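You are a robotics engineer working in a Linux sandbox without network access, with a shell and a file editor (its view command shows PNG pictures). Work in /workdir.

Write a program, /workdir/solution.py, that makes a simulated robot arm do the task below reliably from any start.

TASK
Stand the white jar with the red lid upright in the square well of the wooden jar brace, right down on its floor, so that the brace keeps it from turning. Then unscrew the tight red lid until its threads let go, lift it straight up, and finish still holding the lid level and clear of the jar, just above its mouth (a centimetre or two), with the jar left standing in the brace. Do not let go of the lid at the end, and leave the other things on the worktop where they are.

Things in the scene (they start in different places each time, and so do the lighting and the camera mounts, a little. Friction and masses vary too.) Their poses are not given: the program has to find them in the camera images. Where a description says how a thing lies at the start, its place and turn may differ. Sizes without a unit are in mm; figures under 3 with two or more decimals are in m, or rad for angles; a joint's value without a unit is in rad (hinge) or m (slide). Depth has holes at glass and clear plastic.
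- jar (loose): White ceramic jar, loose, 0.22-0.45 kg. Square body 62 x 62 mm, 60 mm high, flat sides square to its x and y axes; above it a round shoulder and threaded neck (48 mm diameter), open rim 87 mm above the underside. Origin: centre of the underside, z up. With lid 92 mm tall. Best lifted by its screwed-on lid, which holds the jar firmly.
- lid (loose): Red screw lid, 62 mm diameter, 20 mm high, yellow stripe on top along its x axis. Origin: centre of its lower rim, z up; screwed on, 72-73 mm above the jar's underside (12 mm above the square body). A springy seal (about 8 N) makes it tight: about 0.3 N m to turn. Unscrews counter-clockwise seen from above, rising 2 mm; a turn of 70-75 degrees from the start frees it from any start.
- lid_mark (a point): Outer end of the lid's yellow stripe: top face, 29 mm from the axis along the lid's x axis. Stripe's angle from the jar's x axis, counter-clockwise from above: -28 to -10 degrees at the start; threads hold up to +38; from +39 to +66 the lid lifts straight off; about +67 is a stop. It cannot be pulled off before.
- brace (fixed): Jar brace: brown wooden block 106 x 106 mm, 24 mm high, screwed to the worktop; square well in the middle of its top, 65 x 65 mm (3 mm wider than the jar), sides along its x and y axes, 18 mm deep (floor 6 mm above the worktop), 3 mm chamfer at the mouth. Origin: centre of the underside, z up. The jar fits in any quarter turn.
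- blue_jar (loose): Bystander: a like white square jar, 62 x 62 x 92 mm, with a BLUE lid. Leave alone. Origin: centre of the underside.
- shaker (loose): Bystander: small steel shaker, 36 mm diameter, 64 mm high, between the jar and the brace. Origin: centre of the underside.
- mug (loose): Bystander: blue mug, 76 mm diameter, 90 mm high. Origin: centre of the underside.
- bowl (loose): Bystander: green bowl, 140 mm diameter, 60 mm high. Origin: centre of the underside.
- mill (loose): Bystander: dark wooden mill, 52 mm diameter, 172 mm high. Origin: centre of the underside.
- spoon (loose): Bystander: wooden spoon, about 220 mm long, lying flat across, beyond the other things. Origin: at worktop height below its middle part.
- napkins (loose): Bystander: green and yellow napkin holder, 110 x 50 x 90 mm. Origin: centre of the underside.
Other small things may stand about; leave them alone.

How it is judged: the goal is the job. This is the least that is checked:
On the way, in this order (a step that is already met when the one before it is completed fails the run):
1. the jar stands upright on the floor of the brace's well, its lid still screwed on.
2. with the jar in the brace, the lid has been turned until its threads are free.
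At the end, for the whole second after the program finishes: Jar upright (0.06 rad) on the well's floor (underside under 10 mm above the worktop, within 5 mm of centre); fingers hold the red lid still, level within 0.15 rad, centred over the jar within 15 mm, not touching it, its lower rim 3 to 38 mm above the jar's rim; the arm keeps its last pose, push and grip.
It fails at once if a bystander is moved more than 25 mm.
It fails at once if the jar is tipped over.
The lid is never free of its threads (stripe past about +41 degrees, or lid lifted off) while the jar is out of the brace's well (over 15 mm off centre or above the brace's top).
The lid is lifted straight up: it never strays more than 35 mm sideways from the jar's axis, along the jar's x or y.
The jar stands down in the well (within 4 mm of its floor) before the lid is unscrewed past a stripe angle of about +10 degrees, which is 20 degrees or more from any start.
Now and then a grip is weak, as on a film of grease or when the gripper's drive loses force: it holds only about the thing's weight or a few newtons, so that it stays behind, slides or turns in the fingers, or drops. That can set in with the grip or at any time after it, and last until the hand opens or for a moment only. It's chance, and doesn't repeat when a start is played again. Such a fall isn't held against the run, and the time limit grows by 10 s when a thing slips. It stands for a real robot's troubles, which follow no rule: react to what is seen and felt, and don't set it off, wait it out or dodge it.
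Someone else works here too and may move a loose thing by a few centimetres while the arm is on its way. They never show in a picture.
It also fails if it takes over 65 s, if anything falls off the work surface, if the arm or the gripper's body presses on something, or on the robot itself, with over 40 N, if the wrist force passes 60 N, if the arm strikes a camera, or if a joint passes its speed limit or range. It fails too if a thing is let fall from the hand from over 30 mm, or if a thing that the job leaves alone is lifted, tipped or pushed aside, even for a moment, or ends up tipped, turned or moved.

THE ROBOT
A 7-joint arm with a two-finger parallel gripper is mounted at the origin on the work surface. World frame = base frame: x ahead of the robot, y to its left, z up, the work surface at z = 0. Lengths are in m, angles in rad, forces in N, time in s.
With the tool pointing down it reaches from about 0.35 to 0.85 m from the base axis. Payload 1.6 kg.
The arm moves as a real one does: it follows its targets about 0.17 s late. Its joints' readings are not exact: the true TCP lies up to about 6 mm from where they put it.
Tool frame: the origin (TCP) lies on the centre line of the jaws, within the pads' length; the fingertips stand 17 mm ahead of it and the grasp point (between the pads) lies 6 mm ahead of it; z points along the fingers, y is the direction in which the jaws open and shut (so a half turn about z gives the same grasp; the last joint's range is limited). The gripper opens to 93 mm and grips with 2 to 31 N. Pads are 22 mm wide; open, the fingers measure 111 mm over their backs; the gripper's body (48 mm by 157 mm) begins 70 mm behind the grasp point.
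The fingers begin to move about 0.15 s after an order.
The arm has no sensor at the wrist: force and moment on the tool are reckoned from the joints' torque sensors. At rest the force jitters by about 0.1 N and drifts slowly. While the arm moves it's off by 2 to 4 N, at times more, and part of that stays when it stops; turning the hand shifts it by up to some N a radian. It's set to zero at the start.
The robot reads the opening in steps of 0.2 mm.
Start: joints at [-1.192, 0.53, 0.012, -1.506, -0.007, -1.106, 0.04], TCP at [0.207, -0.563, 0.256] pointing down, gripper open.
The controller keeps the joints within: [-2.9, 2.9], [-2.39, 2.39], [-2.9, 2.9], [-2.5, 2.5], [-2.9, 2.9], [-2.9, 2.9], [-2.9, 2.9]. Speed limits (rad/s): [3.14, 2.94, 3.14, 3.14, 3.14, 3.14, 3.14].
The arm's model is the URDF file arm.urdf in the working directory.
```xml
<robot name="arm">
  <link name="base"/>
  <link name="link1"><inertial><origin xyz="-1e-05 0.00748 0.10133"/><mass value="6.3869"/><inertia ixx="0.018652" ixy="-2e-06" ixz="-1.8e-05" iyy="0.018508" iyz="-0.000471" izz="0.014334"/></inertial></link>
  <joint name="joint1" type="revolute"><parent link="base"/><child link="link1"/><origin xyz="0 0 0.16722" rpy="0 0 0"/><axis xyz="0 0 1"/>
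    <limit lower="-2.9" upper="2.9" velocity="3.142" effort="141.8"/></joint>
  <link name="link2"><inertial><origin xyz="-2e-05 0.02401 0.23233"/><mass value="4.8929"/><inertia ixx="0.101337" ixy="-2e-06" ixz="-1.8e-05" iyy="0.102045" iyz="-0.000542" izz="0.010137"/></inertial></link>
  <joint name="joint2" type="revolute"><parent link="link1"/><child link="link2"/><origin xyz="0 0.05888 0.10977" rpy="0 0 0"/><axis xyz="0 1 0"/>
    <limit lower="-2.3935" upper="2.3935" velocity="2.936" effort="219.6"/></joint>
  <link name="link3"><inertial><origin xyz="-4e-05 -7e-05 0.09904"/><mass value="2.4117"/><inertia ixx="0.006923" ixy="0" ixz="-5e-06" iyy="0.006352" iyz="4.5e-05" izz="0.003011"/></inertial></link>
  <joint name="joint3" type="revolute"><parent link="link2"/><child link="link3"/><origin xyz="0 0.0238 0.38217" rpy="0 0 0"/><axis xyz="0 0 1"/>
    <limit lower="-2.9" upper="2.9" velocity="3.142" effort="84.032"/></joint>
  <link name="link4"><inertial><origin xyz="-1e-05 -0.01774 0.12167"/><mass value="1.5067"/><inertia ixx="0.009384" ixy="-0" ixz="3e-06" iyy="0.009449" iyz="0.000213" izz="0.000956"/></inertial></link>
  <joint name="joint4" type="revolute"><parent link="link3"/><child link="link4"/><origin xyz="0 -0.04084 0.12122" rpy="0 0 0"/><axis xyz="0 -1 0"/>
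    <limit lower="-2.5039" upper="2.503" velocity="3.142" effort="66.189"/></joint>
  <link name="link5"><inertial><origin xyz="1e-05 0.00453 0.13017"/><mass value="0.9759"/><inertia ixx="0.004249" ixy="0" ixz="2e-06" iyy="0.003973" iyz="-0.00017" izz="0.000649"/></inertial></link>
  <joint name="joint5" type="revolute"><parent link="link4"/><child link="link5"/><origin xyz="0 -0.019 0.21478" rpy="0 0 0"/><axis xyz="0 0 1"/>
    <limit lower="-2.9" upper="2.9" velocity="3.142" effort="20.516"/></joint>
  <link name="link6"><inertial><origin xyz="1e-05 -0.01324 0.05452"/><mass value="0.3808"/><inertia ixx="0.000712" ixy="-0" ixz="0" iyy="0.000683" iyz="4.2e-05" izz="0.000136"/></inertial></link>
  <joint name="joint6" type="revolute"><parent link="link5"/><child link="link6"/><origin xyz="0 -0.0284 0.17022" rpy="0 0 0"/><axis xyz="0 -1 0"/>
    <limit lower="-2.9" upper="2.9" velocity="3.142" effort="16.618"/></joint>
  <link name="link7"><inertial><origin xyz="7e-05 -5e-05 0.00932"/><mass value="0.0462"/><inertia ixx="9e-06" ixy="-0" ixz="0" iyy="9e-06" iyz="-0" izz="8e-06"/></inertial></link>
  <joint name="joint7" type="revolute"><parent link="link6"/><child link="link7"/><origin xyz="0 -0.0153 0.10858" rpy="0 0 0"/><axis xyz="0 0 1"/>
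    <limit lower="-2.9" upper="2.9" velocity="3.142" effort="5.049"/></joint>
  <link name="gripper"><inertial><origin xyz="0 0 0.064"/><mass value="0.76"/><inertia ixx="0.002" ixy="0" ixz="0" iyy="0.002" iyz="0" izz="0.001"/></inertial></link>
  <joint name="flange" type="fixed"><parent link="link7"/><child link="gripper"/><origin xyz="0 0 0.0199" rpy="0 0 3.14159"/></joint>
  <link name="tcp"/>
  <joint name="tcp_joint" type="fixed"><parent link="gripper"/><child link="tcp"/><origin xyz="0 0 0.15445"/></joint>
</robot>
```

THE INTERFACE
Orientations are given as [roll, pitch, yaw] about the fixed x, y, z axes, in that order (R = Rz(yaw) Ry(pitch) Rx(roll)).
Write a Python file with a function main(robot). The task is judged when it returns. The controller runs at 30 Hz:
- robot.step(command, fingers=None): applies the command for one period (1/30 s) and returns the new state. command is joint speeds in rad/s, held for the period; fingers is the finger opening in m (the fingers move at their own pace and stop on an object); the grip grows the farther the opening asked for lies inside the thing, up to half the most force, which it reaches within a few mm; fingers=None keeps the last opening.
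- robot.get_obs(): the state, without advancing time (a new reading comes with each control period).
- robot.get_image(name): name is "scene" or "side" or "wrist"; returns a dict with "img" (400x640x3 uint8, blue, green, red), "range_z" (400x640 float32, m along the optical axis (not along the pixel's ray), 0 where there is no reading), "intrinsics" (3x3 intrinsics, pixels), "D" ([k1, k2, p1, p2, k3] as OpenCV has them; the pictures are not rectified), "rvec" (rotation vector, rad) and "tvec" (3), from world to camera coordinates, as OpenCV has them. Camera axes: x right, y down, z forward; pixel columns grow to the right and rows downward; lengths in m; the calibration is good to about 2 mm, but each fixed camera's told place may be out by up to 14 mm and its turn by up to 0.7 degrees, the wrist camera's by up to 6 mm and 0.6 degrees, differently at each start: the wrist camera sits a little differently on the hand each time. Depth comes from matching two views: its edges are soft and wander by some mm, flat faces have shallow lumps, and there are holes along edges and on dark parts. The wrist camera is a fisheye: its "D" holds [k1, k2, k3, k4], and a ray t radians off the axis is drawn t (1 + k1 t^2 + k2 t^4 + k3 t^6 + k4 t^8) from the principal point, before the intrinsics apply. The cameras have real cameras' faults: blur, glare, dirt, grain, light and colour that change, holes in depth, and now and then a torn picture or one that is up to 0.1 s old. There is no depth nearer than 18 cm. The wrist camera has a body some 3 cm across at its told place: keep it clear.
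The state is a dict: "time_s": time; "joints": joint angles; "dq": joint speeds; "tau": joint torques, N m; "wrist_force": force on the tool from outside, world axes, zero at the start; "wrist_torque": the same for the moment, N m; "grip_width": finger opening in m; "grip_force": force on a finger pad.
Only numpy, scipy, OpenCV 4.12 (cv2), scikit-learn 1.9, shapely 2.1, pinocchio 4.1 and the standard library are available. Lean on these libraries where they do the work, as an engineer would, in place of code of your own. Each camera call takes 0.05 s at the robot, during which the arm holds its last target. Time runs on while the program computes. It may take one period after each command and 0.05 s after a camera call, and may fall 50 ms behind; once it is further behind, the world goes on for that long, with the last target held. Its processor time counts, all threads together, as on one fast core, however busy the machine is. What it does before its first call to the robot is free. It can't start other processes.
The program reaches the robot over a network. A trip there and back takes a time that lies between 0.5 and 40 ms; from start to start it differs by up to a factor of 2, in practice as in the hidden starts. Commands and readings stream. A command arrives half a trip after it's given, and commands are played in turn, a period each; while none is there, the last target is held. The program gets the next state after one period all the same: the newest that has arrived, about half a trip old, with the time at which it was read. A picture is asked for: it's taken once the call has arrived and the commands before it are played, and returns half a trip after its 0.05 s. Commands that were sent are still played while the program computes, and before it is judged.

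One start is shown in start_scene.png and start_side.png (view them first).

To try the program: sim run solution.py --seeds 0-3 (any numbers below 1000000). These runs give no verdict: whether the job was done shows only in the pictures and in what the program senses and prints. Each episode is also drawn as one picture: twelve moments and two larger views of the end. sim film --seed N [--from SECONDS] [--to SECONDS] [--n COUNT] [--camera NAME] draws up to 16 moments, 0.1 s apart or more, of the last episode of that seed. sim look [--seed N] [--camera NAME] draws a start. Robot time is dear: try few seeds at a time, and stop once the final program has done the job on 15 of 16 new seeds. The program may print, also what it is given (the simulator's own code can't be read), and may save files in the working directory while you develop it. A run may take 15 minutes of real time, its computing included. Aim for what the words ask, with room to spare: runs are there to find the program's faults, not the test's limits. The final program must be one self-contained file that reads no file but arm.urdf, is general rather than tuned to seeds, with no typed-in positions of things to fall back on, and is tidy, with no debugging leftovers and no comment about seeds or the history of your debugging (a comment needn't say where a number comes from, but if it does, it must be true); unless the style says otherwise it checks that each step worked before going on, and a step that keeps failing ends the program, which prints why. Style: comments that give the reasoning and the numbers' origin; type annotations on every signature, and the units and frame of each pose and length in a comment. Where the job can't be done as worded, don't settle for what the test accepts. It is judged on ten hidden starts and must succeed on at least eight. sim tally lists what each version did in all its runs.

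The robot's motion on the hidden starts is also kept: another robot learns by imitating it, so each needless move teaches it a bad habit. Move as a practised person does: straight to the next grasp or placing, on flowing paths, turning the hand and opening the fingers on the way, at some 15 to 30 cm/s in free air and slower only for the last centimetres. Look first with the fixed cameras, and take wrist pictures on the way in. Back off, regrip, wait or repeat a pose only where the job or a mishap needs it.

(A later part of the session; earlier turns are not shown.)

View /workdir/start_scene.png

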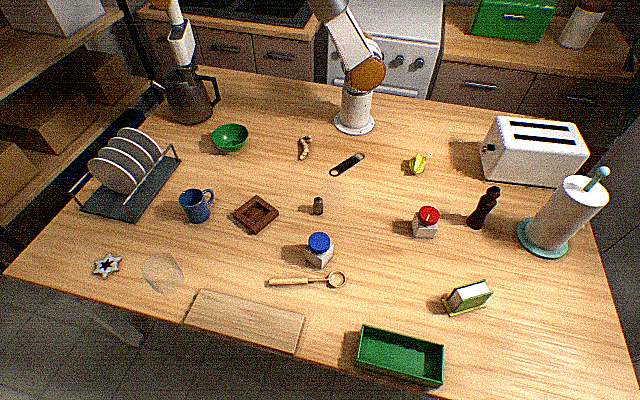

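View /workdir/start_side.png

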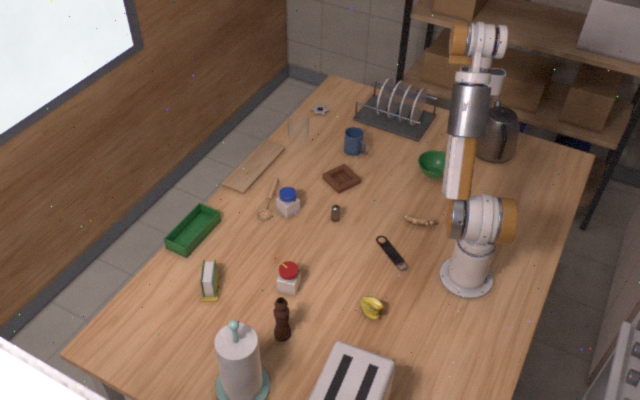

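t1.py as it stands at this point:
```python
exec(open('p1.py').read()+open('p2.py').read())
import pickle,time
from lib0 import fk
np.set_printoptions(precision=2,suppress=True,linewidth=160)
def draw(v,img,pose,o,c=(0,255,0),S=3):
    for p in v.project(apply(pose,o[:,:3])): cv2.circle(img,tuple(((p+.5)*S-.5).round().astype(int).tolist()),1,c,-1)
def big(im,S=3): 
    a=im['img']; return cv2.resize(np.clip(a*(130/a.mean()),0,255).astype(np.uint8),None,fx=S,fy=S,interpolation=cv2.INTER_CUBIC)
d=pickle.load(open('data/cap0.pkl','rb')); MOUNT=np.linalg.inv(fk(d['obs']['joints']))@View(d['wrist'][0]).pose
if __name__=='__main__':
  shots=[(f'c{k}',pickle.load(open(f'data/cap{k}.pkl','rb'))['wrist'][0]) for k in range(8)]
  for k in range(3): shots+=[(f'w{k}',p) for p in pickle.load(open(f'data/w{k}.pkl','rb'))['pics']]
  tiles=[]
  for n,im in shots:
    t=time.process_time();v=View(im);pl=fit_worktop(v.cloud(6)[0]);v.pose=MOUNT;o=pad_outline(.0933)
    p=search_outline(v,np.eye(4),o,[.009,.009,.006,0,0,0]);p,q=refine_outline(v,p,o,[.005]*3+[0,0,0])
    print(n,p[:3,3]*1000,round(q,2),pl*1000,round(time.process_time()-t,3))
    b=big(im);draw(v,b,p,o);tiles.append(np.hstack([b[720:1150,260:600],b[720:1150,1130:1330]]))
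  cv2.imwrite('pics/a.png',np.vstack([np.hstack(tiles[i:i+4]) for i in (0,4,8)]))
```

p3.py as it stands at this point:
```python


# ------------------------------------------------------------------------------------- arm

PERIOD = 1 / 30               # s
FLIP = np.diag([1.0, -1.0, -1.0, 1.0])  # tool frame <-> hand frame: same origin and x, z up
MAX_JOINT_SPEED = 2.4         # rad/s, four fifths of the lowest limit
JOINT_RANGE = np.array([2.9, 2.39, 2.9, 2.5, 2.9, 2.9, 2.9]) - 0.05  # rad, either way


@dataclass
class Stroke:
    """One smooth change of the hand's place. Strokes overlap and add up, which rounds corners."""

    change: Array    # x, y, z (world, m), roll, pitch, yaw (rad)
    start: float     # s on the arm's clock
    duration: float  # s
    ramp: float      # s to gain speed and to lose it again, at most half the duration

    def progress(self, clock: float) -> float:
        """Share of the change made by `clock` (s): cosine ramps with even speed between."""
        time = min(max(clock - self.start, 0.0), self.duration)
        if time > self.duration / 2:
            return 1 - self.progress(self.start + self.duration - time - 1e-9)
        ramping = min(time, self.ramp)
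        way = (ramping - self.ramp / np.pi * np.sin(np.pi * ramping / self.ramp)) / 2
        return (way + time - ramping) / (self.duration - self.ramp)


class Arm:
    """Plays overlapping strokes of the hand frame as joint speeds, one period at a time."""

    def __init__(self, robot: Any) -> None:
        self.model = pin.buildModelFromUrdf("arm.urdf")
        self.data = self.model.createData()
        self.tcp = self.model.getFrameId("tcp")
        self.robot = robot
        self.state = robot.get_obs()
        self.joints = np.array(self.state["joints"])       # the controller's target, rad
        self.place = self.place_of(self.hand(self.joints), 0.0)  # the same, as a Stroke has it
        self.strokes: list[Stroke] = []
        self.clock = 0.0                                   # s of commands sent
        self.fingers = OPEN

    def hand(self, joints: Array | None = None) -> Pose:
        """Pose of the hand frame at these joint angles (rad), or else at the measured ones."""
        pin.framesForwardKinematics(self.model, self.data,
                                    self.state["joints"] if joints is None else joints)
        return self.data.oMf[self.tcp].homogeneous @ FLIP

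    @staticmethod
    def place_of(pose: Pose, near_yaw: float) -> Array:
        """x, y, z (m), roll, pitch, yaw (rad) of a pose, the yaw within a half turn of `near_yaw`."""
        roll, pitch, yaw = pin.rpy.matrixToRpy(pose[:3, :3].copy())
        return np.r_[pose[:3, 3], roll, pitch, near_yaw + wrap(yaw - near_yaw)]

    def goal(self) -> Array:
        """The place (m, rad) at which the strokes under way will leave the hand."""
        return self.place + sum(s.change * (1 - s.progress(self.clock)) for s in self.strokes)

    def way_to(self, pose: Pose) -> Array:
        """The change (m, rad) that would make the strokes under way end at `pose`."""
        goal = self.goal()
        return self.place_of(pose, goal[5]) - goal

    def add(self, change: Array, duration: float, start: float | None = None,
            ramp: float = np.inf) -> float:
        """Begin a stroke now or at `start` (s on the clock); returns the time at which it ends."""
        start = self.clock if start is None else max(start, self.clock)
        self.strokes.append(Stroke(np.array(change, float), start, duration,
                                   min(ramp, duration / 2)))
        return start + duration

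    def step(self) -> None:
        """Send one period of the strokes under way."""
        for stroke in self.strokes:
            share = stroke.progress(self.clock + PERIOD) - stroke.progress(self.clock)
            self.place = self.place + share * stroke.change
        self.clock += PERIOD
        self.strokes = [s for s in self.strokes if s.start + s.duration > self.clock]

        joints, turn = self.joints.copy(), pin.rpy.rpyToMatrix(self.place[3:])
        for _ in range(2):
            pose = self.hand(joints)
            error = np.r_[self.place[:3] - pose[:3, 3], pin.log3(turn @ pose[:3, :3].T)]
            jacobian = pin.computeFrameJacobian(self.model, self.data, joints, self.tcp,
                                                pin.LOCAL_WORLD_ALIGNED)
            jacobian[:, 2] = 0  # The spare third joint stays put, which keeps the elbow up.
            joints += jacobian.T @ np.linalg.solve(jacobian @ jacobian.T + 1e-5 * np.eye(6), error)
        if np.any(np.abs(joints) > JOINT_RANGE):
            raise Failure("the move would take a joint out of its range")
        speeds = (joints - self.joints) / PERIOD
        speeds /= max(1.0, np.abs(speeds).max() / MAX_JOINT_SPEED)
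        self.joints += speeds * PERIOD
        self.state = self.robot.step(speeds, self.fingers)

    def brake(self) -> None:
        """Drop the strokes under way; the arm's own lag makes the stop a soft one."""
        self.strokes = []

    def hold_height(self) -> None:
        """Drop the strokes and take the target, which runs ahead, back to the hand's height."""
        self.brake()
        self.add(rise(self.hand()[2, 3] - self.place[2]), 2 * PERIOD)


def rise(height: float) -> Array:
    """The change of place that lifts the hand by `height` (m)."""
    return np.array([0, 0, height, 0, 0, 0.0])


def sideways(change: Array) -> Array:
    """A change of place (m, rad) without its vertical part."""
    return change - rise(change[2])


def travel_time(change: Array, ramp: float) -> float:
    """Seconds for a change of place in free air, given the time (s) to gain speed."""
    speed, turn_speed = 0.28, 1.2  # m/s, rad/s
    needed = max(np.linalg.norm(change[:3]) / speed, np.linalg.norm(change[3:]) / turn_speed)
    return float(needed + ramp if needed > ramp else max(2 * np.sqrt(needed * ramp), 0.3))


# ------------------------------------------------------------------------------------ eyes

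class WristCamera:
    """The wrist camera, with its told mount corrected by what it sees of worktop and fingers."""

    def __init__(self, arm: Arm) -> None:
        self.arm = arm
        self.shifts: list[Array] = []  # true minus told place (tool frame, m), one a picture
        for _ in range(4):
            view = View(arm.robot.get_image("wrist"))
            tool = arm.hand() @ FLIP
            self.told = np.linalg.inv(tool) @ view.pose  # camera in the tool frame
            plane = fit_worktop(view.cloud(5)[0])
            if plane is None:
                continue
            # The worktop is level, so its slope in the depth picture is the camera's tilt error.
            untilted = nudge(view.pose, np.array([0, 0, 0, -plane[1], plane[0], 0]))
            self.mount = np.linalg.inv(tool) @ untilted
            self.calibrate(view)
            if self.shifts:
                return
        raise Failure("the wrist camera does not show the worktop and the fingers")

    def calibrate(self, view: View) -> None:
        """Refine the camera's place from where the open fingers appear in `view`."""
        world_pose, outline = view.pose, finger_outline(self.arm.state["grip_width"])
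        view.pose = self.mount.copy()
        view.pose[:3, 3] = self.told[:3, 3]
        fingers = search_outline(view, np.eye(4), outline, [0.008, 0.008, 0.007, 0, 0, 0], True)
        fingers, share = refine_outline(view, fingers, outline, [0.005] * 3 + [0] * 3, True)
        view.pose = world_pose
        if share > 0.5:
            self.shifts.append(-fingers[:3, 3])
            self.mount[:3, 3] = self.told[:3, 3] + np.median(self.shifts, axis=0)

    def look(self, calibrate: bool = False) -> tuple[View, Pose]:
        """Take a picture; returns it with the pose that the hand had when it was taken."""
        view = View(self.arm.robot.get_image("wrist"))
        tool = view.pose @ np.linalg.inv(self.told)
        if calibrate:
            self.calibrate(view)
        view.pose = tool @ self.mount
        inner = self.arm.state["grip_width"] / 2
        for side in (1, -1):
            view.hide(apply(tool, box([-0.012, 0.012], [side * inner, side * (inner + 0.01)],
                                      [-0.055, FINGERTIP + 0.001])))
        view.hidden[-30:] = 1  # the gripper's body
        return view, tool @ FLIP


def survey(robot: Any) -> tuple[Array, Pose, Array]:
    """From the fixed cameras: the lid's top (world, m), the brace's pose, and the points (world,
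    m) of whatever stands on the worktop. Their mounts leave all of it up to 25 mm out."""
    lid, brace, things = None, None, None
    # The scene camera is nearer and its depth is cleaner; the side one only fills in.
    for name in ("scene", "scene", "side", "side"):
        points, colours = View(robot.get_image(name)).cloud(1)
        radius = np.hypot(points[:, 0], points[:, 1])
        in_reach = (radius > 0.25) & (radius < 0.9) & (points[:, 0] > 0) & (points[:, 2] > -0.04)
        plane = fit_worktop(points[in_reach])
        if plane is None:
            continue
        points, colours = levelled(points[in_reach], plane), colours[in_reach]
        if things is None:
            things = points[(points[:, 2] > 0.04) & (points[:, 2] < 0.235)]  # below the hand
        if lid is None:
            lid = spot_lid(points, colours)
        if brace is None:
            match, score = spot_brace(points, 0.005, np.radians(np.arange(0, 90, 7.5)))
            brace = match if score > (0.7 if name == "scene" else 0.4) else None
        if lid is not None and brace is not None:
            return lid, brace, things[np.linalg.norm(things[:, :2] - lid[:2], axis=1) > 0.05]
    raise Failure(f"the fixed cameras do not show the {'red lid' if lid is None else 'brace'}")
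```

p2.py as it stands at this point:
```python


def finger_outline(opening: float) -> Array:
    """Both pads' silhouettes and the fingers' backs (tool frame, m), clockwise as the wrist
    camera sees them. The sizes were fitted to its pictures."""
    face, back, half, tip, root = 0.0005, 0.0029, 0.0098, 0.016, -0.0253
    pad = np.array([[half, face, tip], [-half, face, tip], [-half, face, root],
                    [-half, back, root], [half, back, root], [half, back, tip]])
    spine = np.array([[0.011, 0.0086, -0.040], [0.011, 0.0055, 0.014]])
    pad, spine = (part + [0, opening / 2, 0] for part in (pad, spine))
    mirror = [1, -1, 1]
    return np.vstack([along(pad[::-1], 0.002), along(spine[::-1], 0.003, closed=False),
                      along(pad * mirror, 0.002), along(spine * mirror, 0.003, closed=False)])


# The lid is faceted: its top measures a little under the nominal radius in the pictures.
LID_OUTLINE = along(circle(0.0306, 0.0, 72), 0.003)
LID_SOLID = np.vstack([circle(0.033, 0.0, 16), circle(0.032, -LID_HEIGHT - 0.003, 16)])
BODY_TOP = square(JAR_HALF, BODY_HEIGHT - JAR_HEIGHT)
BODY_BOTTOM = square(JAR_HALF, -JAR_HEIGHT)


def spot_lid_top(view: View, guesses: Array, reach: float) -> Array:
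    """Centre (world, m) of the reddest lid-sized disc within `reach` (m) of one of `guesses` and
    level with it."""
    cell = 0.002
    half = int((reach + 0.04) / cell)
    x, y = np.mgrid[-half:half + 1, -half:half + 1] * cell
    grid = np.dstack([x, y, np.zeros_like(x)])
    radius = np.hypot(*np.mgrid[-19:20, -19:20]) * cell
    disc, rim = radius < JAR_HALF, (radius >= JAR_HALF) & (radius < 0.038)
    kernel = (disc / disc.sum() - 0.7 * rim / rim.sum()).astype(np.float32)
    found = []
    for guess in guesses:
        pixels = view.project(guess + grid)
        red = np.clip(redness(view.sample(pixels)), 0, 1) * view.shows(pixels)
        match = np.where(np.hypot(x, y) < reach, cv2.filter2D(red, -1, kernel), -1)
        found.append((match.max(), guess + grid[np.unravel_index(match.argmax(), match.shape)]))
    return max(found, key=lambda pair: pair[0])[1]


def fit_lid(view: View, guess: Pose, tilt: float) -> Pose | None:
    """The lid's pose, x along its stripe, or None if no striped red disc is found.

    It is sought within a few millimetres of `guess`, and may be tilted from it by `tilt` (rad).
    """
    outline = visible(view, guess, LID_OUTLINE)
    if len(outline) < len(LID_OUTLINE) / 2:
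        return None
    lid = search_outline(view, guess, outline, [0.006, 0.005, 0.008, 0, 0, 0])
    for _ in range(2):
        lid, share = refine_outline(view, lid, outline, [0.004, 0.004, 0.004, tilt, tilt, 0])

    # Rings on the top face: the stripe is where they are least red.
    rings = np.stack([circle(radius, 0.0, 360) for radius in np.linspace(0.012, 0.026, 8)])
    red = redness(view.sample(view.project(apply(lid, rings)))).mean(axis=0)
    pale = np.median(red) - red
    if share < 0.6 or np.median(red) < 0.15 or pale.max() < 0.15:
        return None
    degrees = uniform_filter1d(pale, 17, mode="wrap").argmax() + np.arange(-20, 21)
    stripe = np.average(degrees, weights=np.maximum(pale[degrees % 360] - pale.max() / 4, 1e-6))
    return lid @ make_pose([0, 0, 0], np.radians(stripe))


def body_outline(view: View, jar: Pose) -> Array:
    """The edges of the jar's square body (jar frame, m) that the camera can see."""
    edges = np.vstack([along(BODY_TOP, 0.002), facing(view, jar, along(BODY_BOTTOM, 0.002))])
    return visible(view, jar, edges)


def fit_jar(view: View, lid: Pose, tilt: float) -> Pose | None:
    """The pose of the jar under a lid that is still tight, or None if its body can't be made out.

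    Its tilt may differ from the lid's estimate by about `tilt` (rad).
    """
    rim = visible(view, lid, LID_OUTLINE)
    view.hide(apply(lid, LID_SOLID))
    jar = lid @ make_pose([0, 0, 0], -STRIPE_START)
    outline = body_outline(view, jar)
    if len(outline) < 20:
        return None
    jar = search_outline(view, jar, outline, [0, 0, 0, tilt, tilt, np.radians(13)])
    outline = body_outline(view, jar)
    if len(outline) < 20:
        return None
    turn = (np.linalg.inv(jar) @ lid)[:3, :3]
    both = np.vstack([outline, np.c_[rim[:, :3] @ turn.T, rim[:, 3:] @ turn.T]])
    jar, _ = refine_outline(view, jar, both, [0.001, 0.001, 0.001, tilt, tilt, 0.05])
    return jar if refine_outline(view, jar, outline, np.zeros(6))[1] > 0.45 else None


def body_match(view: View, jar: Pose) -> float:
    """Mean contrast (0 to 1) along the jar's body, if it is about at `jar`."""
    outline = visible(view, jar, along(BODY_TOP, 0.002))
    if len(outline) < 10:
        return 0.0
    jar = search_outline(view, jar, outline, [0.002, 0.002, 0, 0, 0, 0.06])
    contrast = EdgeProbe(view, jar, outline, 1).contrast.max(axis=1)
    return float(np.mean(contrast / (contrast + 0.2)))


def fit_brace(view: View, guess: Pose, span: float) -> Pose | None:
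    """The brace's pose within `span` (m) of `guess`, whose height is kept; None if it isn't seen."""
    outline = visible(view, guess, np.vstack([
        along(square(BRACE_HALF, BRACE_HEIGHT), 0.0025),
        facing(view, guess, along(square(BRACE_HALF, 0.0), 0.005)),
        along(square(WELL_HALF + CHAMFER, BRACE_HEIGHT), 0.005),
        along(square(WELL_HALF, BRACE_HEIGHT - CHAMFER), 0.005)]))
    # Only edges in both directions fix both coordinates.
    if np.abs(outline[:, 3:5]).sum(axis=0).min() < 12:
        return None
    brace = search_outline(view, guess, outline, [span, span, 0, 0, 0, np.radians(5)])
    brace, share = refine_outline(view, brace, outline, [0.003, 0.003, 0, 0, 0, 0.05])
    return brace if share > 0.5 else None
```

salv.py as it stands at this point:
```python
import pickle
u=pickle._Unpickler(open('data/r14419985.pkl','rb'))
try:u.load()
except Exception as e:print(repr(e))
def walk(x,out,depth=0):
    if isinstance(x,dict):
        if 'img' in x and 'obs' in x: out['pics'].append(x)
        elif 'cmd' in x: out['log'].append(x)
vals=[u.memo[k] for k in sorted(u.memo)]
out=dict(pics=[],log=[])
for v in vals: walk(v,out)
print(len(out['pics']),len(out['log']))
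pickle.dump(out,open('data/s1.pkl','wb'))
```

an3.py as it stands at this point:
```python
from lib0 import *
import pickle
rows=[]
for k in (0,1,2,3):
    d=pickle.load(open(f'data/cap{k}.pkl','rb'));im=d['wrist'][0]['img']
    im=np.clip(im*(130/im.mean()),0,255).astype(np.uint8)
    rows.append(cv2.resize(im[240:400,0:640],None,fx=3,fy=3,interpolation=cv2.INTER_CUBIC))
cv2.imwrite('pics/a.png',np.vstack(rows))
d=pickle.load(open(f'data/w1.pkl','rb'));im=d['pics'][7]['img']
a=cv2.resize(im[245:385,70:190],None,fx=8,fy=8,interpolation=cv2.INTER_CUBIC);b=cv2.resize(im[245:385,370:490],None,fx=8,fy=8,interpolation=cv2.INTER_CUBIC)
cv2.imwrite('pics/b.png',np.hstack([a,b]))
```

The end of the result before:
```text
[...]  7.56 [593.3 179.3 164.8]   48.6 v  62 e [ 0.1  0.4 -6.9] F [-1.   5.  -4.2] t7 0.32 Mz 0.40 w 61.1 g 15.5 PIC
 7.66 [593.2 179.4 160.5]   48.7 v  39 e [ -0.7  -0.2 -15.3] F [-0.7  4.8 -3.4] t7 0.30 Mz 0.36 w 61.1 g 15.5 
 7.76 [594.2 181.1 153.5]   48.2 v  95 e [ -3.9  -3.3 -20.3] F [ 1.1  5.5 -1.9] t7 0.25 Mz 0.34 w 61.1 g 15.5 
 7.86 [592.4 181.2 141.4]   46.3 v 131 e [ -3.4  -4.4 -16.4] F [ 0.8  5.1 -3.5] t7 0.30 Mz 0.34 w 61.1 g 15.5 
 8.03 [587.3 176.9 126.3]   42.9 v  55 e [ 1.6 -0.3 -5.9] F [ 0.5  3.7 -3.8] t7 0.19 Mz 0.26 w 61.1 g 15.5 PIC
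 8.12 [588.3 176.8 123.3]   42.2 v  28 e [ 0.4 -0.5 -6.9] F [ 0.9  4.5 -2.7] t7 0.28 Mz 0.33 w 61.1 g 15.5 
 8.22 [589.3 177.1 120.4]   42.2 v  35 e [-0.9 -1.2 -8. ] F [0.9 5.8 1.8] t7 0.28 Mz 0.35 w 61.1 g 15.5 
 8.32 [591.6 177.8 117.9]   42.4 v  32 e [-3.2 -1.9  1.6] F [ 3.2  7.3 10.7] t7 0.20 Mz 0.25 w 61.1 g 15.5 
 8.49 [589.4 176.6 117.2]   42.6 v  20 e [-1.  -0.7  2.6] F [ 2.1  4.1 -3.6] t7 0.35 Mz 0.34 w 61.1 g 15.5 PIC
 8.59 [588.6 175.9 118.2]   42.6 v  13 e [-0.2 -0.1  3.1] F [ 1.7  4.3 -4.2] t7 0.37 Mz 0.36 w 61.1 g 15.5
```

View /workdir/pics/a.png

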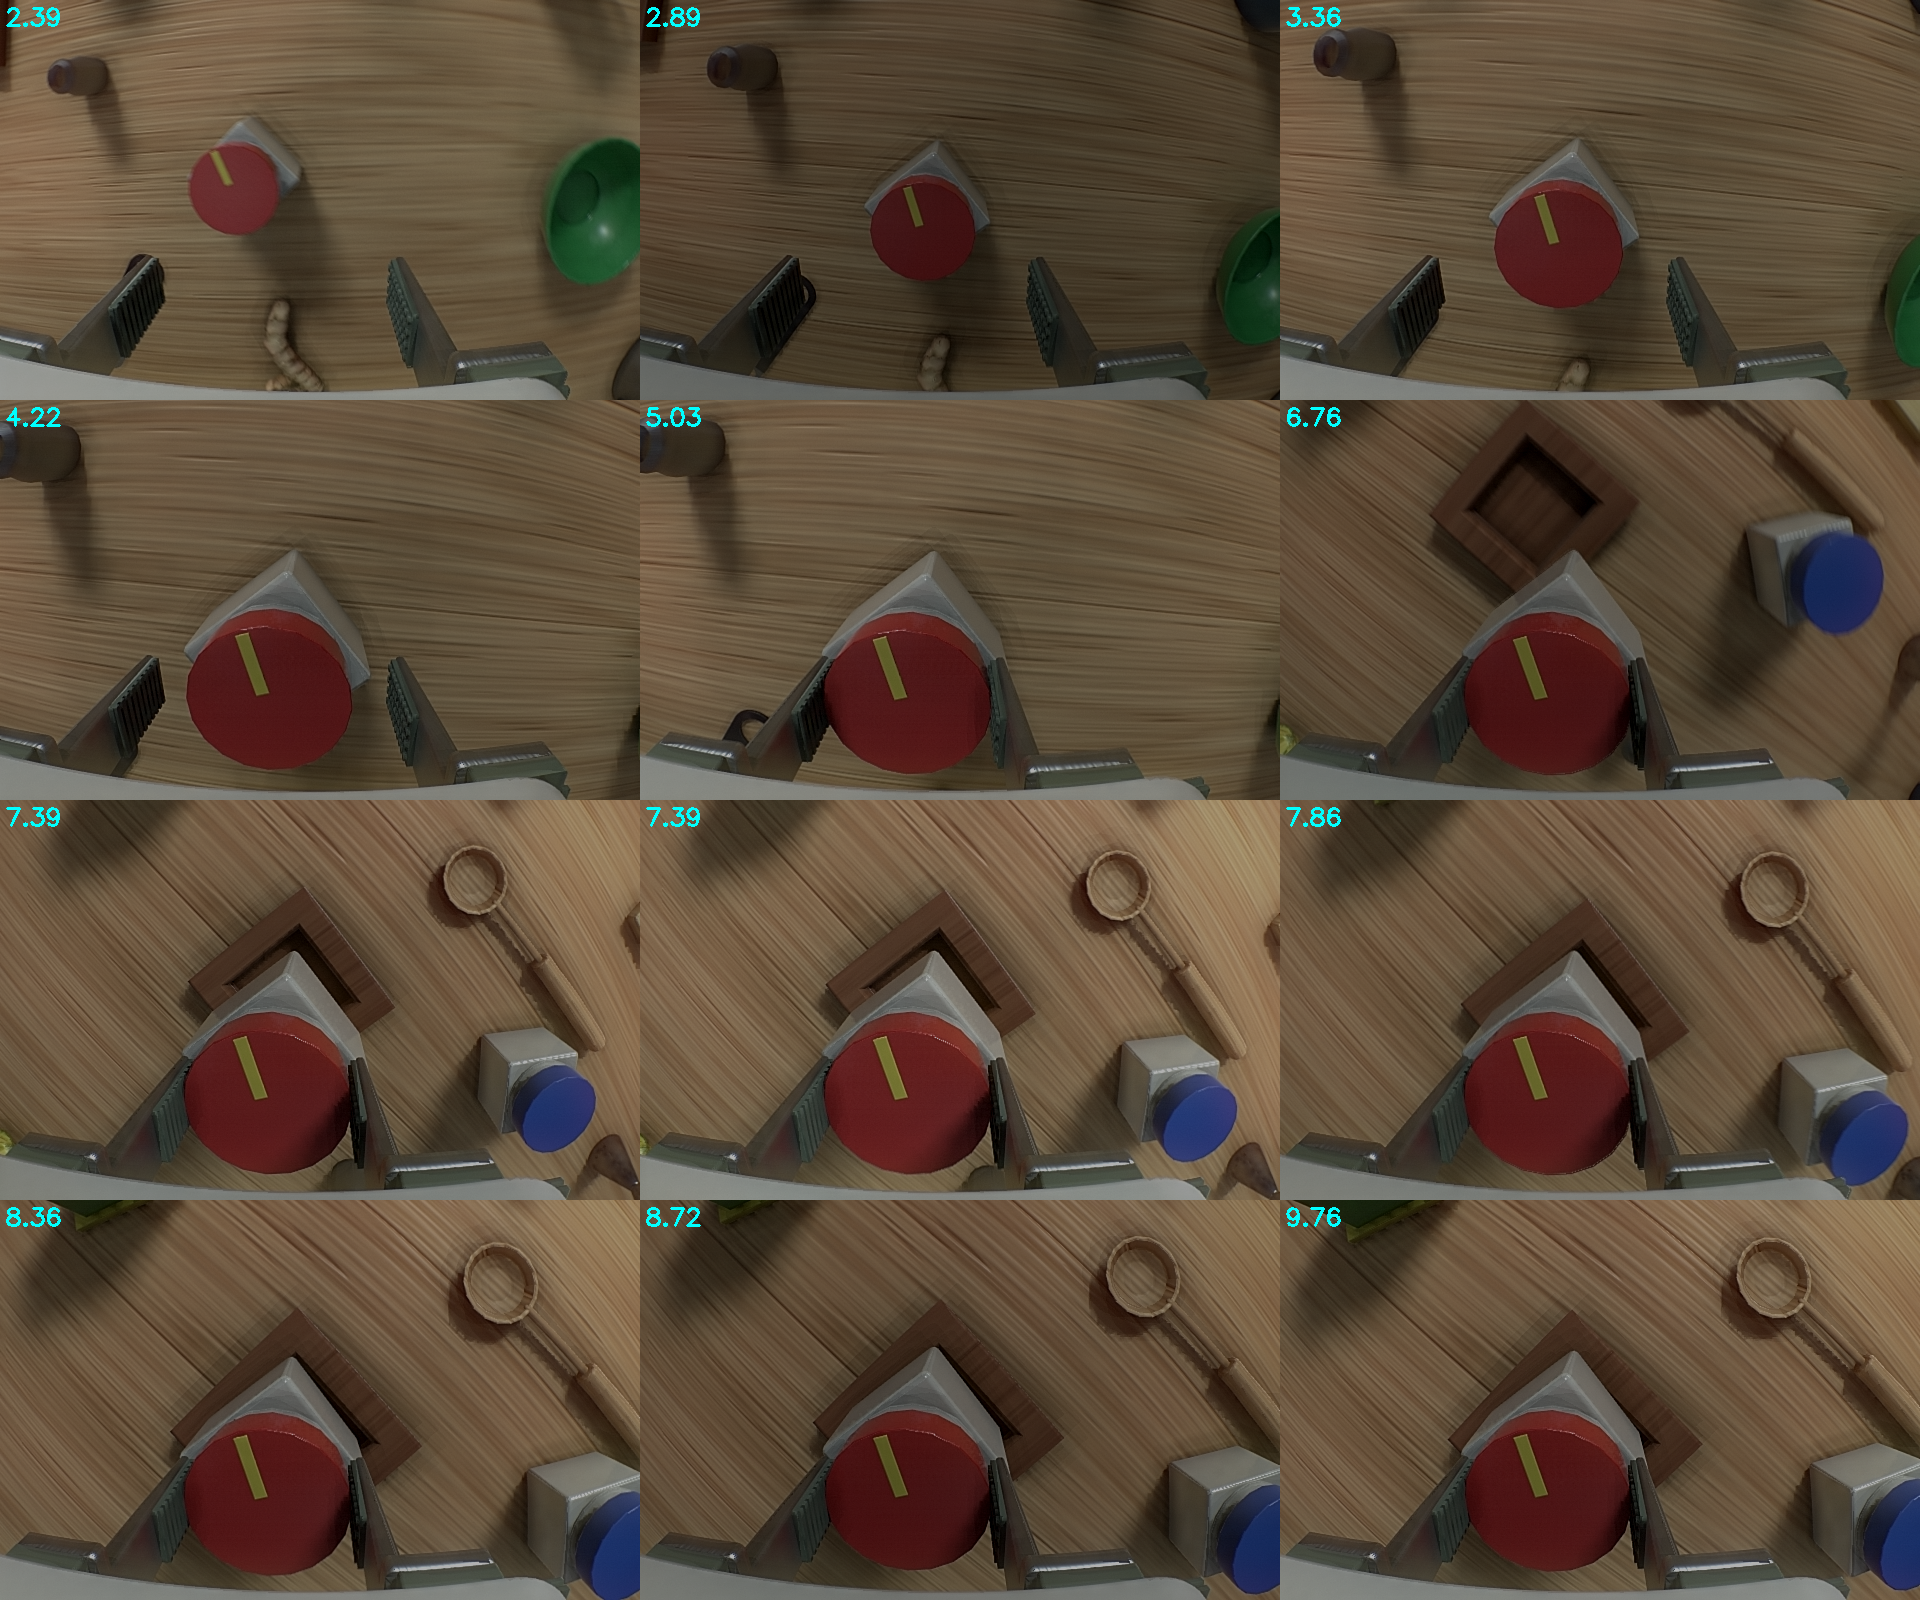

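```bash
cd /workdir; python3 - <<'E'
s=open('p3.py').read()
s=s.replace('''        view.hidden[-30:] = 1  # the gripper's body
''','''        view.hidden[-12:] = 1  # the gripper's body
''')
open('p3.py','w').write(s)
s=open('p2.py').read()
a=s.index('def fit_lid');b=s.index('def fit_brace')
s=s[:a]+'''def lid_edges(view: View, lid: Pose) -> Array:
    """The lid's top edge and the near side of its lower rim (lid frame, m), as far as seen."""
    lower = facing(view, lid, LID_TOP - [0, 0, LID_HEIGHT, 0, 0, 0])
    return visible(view, lid, np.vstack([LID_TOP, lower]))


def body_edges(view: View, lid: Pose, stripe: float) -> Array:
    """The seen edges (lid frame, m) of the jar's body, with the lid's stripe at `stripe` (rad)."""
    top, bottom = (along(apply(make_pose([0, 0, 0], -stripe), corners), 0.002)
                   for corners in (BODY_TOP, BODY_BOTTOM))
    edges = visible(view, lid, np.vstack([top, facing(view, lid, bottom)]))
    cover = cv2.convexHull(view.project(apply(lid, LID_SOLID)).astype(np.float32))
    pixels = view.project(apply(lid, edges[:, :3]))
    return edges[[cv2.pointPolygonTest(cover, pixel, False) < 0 for pixel in pixels.tolist()]]


def fit_lid(view: View, guess: Pose) -> Pose | None:
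    """The lid's pose, x along its stripe, within a few millimetres of `guess` and tilted as it
    is; None if no striped red disc is there."""
    edges = lid_edges(view, guess)
    if len(edges) < len(LID_TOP) / 2:
        return None
    lid = search_outline(view, guess, edges, [0.006, 0.005, 0.008, 0, 0, 0])
    lid, _ = refine_outline(view, lid, edges, [0.004, 0.004, 0.004, 0, 0, 0])

    # Rings on the top face: the stripe is where they are least red.
    rings = np.stack([circle(radius, 0.0, 180) for radius in np.linspace(0.012, 0.026, 5)])
    red = redness(view.sample(view.project(apply(lid, rings)))).mean(axis=0)
    if np.median(red) < 0.15 or np.median(red) - red.min() < 0.15:
        return None
    lid = lid @ make_pose([0, 0, 0], np.radians(2 * uniform_filter1d(red, 9, mode="wrap").argmin()))
    edges = np.vstack([lid_edges(view, lid), STRIPE])
    lid, share = refine_outline(view, lid, edges, [0.002, 0.002, 0.002, 0, 0, 0.05])
    return lid if share > 0.55 else None


def fit_stripe_angle(view: View, lid: Pose) -> float | None:
    """A tight lid's stripe from the jar's x axis (rad), or None if the body can't be made out."""
    jar, stripe = lid, STRIPE_START
    edges = body_edges(view, lid, stripe)
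    if len(edges) < 20:
        return None
    jar = search_outline(view, lid, edges, [0, 0, 0, 0, 0, np.radians(12)])
    stripe -= yaw_of(np.linalg.inv(lid) @ jar)
    edges = body_edges(view, lid, stripe)
    if len(edges) < 20:
        return None
    jar, share = refine_outline(view, lid, edges, [0.0005, 0.0005, 0.0005, 0, 0, 0.05])
    return stripe - yaw_of(np.linalg.inv(lid) @ jar) if share > 0.45 else None


def match(view: View, pose: Pose, outline: Array) -> float:
    """Mean contrast (0 to 1) right on an outline."""
    if len(outline) == 0:
        return 0.0
    contrast = EdgeProbe(view, pose, outline, 1).contrast.max(axis=1)
    return float(np.mean(contrast / (contrast + 0.2)))


'''+s[b:]
s=s.replace('LID_OUTLINE = along','LID_TOP = along').replace('LID_SOLID = np','''STRIPE = along(box([0.003, 0.029], [-0.003, 0.003], [0.0002])[[0, 2, 3, 1]], 0.002)
LID_SOLID = np''')
open('p2.py','w').write(s)
E
cat > rep.py <<'E'
import sys,pickle,time
src=''.join(open(f'p{i}.py').read() for i in (1,2,3,4)); exec(src)
np.set_printoptions(precision=1,suppress=True,linewidth=200)
from t1 import draw,big
class Fake:
    def __init__(s,d): s.p=[p for p in d['pics'] if p['name']=='wrist'];s.i=0
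    def get_obs(s): return s.p[s.i]['obs']
    def get_image(s,n): s.i+=1;return s.p[s.i-1]
def replay(f):
    d=pickle.load(open(f,'rb'));r=Fake(d);arm=Arm(r);cam=WristCamera(arm)
    while r.i<len(r.p):
        arm.state=r.get_obs();im=r.p[r.i];v,h=cam.look(arm.state['grip_width']>.092);yield im,v,h,cam
def rpy(p): return np.degrees(pin.rpy.matrixToRpy(p[:3,:3].copy()))
E
cat > t4.py <<'E'
exec(open('rep.py').read())
tiles=[]
for f in ['data/s1.pkl','data/r14345256.pkl','data/r14345570.pkl','data/r14346144.pkl','data/r14074508.pkl']:
    print(f);res=[]
    for i,(im,v,h,cam) in enumerate(replay(f)):
        if im['obs']['time_s']>10 and 's1' in f: break
        t=time.process_time()
        g=h@make_pose([0,0,.005]) if im['obs']['grip_width']<.07 else make_pose(spot_lid_top(v,np.array([[*h[:2,3],.094]]),.08))
        lid=fit_lid(v,g)
        if lid is None: print('none');continue
        st=fit_stripe_angle(v,lid);H=np.linalg.inv(h)@lid;e=np.vstack([lid_edges(v,lid),STRIPE]);b=body_edges(v,lid,st or -.33)
        print('%.2f'%im['obs']['time_s'],lid[:3,3]*1000,H[:3,3]*1000,rpy(H),st and round(np.degrees(st),1),'share %.2f m %.2f body %.2f'%(refine_outline(v,lid,e,np.zeros(6))[1],match(v,lid,e),match(v,lid,b)),round(time.process_time()-t,3))
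        if i in(3,6):
            B=big(im,3);draw(v,B,lid,e);draw(v,B,lid,b,(255,0,0));res.append(B[420:1200,520:1200])
    tiles.append(np.vstack(res))
cv2.imwrite('pics/a.png',np.hstack(tiles[:3]))
E
OMP_NUM_THREADS=1 python3 t4.py
```

View /workdir/pics/a.png

```text
data/s1.pkl
2.39 [ 414.95 -133.88   94.83] [   6.93   37.79 -132.41] [ 0.17  0.18 23.25] -21.8 share 0.79 m 0.68 body 0.47 0.011
2.89 [ 415.02 -133.16   91.69] [ -8.42   1.96 -94.13] [ 0.03  0.05 16.1 ] -21.7 share 0.90 m 0.77 body 0.52 0.011
3.36 [ 415.75 -133.93   95.21] [ -0.5    0.33 -48.5 ] [ 0.04  0.05 15.65] -21.3 share 0.85 m 0.77 body 0.50 0.011
4.22 [ 415.94 -133.9    94.83] [-0.08 -0.18  1.15] [-0.04 -0.05 16.64] -20.2 share 0.80 m 0.76 body 0.50 0.013
5.03 [ 412.82 -133.14  102.46] [-0.69  0.21  3.16] [-0.    0.   16.54] -20.0 share 0.77 m 0.76 body 0.52 0.009
6.76 [561.42 120.52 181.05] [-0.42  0.23  4.1 ] [ 0.    0.   16.08] -20.5 share 0.78 m 0.74 body 0.57 0.008
7.39 [592.77 178.29 179.71] [-0.58  0.35  3.41] [-0.   -0.   15.95] -20.6 share 0.81 m 0.76 body 0.64 0.008
7.39 [593.78 179.35 174.21] [-0.55  0.36  3.48] [-0.    0.   15.81] -20.7 share 0.79 m 0.75 body 0.63 0.009
7.86 [592.58 181.15 148.7 ] [-0.39  0.22  4.11] [-0.    0.   15.94] -20.6 share 0.79 m 0.75 body 0.63 0.008
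8.36 [590.82 177.16 121.73] [-0.56  0.35  4.1 ] [ 0.15  0.   15.03] -21.5 share 0.73 m 0.75 body 0.48 0.008
8.72 [587.45 175.43 120.42] [-0.57  0.3   0.99] [ 0.03  0.   16.23] -20.4 share 0.77 m 0.78 body 0.55 0.009
9.76 [589.51 177.52 116.38] [-0.5   0.36  1.71] [-0.15  0.02 15.12] -21.4 share 0.71 m 0.78 body 0.64 0.01
data/r14345256.pkl
2.18 [ 447.56 -214.47   93.83] [  18.76   32.32 -133.62] [  0.01   0.22 -27.45] -18.5 share 0.82 m 0.71 body 0.49 0.012
2.73 [ 448.3  -214.73   95.33] [ -2.64  -1.24 -79.32] [  0.    -0.03 -37.37] -19.6 share 0.90 m 0.76 body 0.57 0.011
3.19 [ 447.43 -214.69   90.59] [ -0.82   0.18 -47.11] [  0.    -0.01 -39.03] -21.1 share 0.82 m 0.75 body 0.55 0.011
4.06 [ 448.26 -214.7    94.54] [ 0.5  -0.25  7.46] [  0.01  -0.03 -38.92] -20.3 share 0.82 m 0.76 body 0.55 0.013
4.86 [ 445.41 -213.49  102.74] [0.23 0.23 7.79] [  0.01   0.   -38.85] -20.4 share 0.79 m 0.75 body 0.59 0.009
6.50 [508.72  52.64 187.93] [0.36 0.02 8.18] [ -0.    -0.   -38.48] -20.6 share 0.74 m 0.75 body 0.55 0.008
7.13 [519.34 101.69 186.27] [0.42 0.23 8.06] [  0.     0.   -38.94] -20.9 share 0.80 m 0.76 body 0.58 0.008
7.60 [519.19 103.31 143.36] [0.4  0.23 8.09] [  0.     0.   -38.91] -20.9 share 0.79 m 0.76 body 0.67 0.008
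9.13 [520.1  103.1  100.15] [0.24 0.23 8.02] [ -0.    -0.   -38.83] -21.3 share 0.77 m 0.77 body 0.68 0.008
11.14 [519.85 102.53 102.47] [0.18 0.26 7.96] [  0.     0.   -38.69] -33.6 share 0.75 m 0.75 body 0.58 0.008
12.31 [519.83 102.96 130.65] [0.23 0.28 8.  ] [  0.    -0.   -38.81] None share 0.78 m 0.76 body 0.37 0.008
data/r14345570.pkl
3.80 [482.77 258.06  92.87] [  28.69   22.43 -132.81] [ -0.06   0.01 -49.61] -20.0 share 0.83 m 0.71 body 0.47 0.011
4.31 [483.38 257.65  94.24] [ -1.29  -5.9  -82.77] [ -0.09   0.06 -55.76] -21.3 share 0.93 m 0.74 body 0.48 0.012
4.78 [483.77 257.75  94.83] [  0.16  -0.28 -43.51] [ -0.     0.01 -55.97] -21.1 share 0.97 m 0.75 body 0.53 0.012
5.66 [483.82 257.77  94.47] [-0.04  0.07  3.16] [  0.04  -0.02 -56.58] -21.9 share 0.85 m 0.74 body 0.52 0.013
6.47 [481.26 256.28 101.7 ] [-0.49  0.18  3.54] [  0.     0.   -56.61] -21.9 share 0.79 m 0.75 body 0.57 0.008
8.04 [491.75  -8.18 179.66] [-0.51  0.23  3.46] [  0.     0.   -56.64] -20.8 share 0.86 m 0.72 body 0.53 0.008
8.68 [503.54 -57.83 178.1 ] [-0.37  0.19  3.66] [ -0.    -0.   -56.98] -21.3 share 0.83 m 0.72 body 0.61 0.008
9.09 [506.11 -59.74 144.71] [-0.33  0.22  3.82] [  0.   -0.  -56.8] -21.1 share 0.82 m 0.72 body 0.66 0.008
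10.63 [506.31 -59.99  99.83] [-0.42  0.23  3.76] [ -0.    -0.   -56.56] -21.8 share 0.82 m 0.72 body 0.63 0.008
12.68 [506.4  -60.81 102.16] [-0.47  0.23  3.87] [ -0.     0.   -56.22] -32.9 share 0.81 m 0.70 body 0.44 0.008
13.85 [506.18 -60.41 130.37] [-0.27  0.3   3.97] [  0.    -0.   -56.58] None share 0.82 m 0.70 body 0.26 0.008
data/r14346144.pkl
3.40 [516.68 132.94  94.04] [  26.87   34.37 -131.3 ] [ -0.07   0.   -57.27] -20.2 share 0.80 m 0.72 body 0.59 0.011
3.92 [517.63 132.39  95.86] [  2.27   0.12 -85.66] [ -0.14   0.07 -62.61] -21.0 share 0.89 m 0.75 body 0.62 0.011
4.40 [517.83 132.41  95.36] [  0.35  -0.34 -47.13] [ -0.04   0.02 -63.19] -21.7 share 0.90 m 0.76 body 0.59 0.011
5.28 [517.78 132.4   94.12] [-0.12  0.07  2.33] [  0.04  -0.01 -64.23] -21.6 share 0.82 m 0.76 body 0.56 0.013
6.08 [515.01 131.79 102.23] [-0.36  0.4   3.56] [  0.     0.   -64.05] -21.3 share 0.82 m 0.75 body 0.58 0.008
7.66 [ 458.   -125.79  180.54] [-0.57  0.47  3.49] [ -0.    -0.   -63.55] -20.7 share 0.78 m 0.74 body 0.51 0.008
8.30 [ 457.86 -166.24  179.21] [-0.64  0.4   3.33] [  0.     0.   -63.02] -20.1 share 0.81 m 0.74 body 0.57 0.008
8.71 [ 462.   -166.33  148.49] [-0.53  0.4   3.53] [  0.     0.   -63.22] -20.4 share 0.80 m 0.74 body 0.66 0.009
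10.16 [ 461.63 -167.59  100.09] [-0.58  0.44  3.56] [  0.     0.   -63.21] -21.1 share 0.82 m 0.75 body 0.68 0.008
12.18 [ 461.97 -168.33  102.72] [-0.32  0.51  3.85] [ -0.    -0.   -63.54] -33.3 share 0.77 m 0.76 body 0.46 0.008
13.36 [ 462.23 -167.84  130.11] [-0.33  0.47  3.74] [ -0.     0.   -63.77] None share 0.82 m 0.76 body 0.32 0.008
data/r14074508.pkl
3.71 [438.67 238.32  93.85] [  18.86   22.51 -103.91] [ -0.05   0.   -46.82] -11.0 share 0.86 m 0.67 body 0.49 0.011
4.14 [439.25 238.17  94.41] [ -0.11   1.25 -58.87] [ -0.1    0.07 -51.28] -12.4 share 0.89 m 0.70 body 0.51 0.012
4.61 [438.99 238.    93.3 ] [ -0.68  -0.24 -37.51] [ -0.1    0.08 -51.61] -12.3 share 0.84 m 0.51 body 0.21 0.011
5.97 [437.33 237.14 104.21] [0.42 0.2  5.23] [  0.     0.   -52.26] -12.8 share 0.86 m 0.70 body 0.46 0.009
7.55 [482.37 -13.01 183.17] [0.3  0.21 5.4 ] [  0.     0.   -51.97] -12.4 share 0.75 m 0.72 body 0.55 0.009
8.12 [497.4  -60.79 177.75] [0.06 0.15 5.01] [  0.     0.   -51.36] -11.8 share 0.87 m 0.67 body 0.48 0.009
8.68 [497.14 -62.22 134.22] [-0.03  0.14  4.78] [  0.     0.   -51.43] -12.0 share 0.88 m 0.62 body 0.47 0.008
10.53 [498.58 -61.25  99.84] [0.23 0.17 5.48] [  0.01   0.   -51.21] -12.0 share 0.78 m 0.73 body 0.58 0.009
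12.69 [497.8  -61.65 102.54] [0.49 0.32 5.7 ] [ -0.    -0.   -52.32] -32.4 share 0.79 m 0.72 body 0.53 0.008
13.96 [498.04 -62.16 129.73] [0.26 0.34 5.24] [ -0.    -0.   -52.24] None share 0.81 m 0.73 body 0.24 0.008
```

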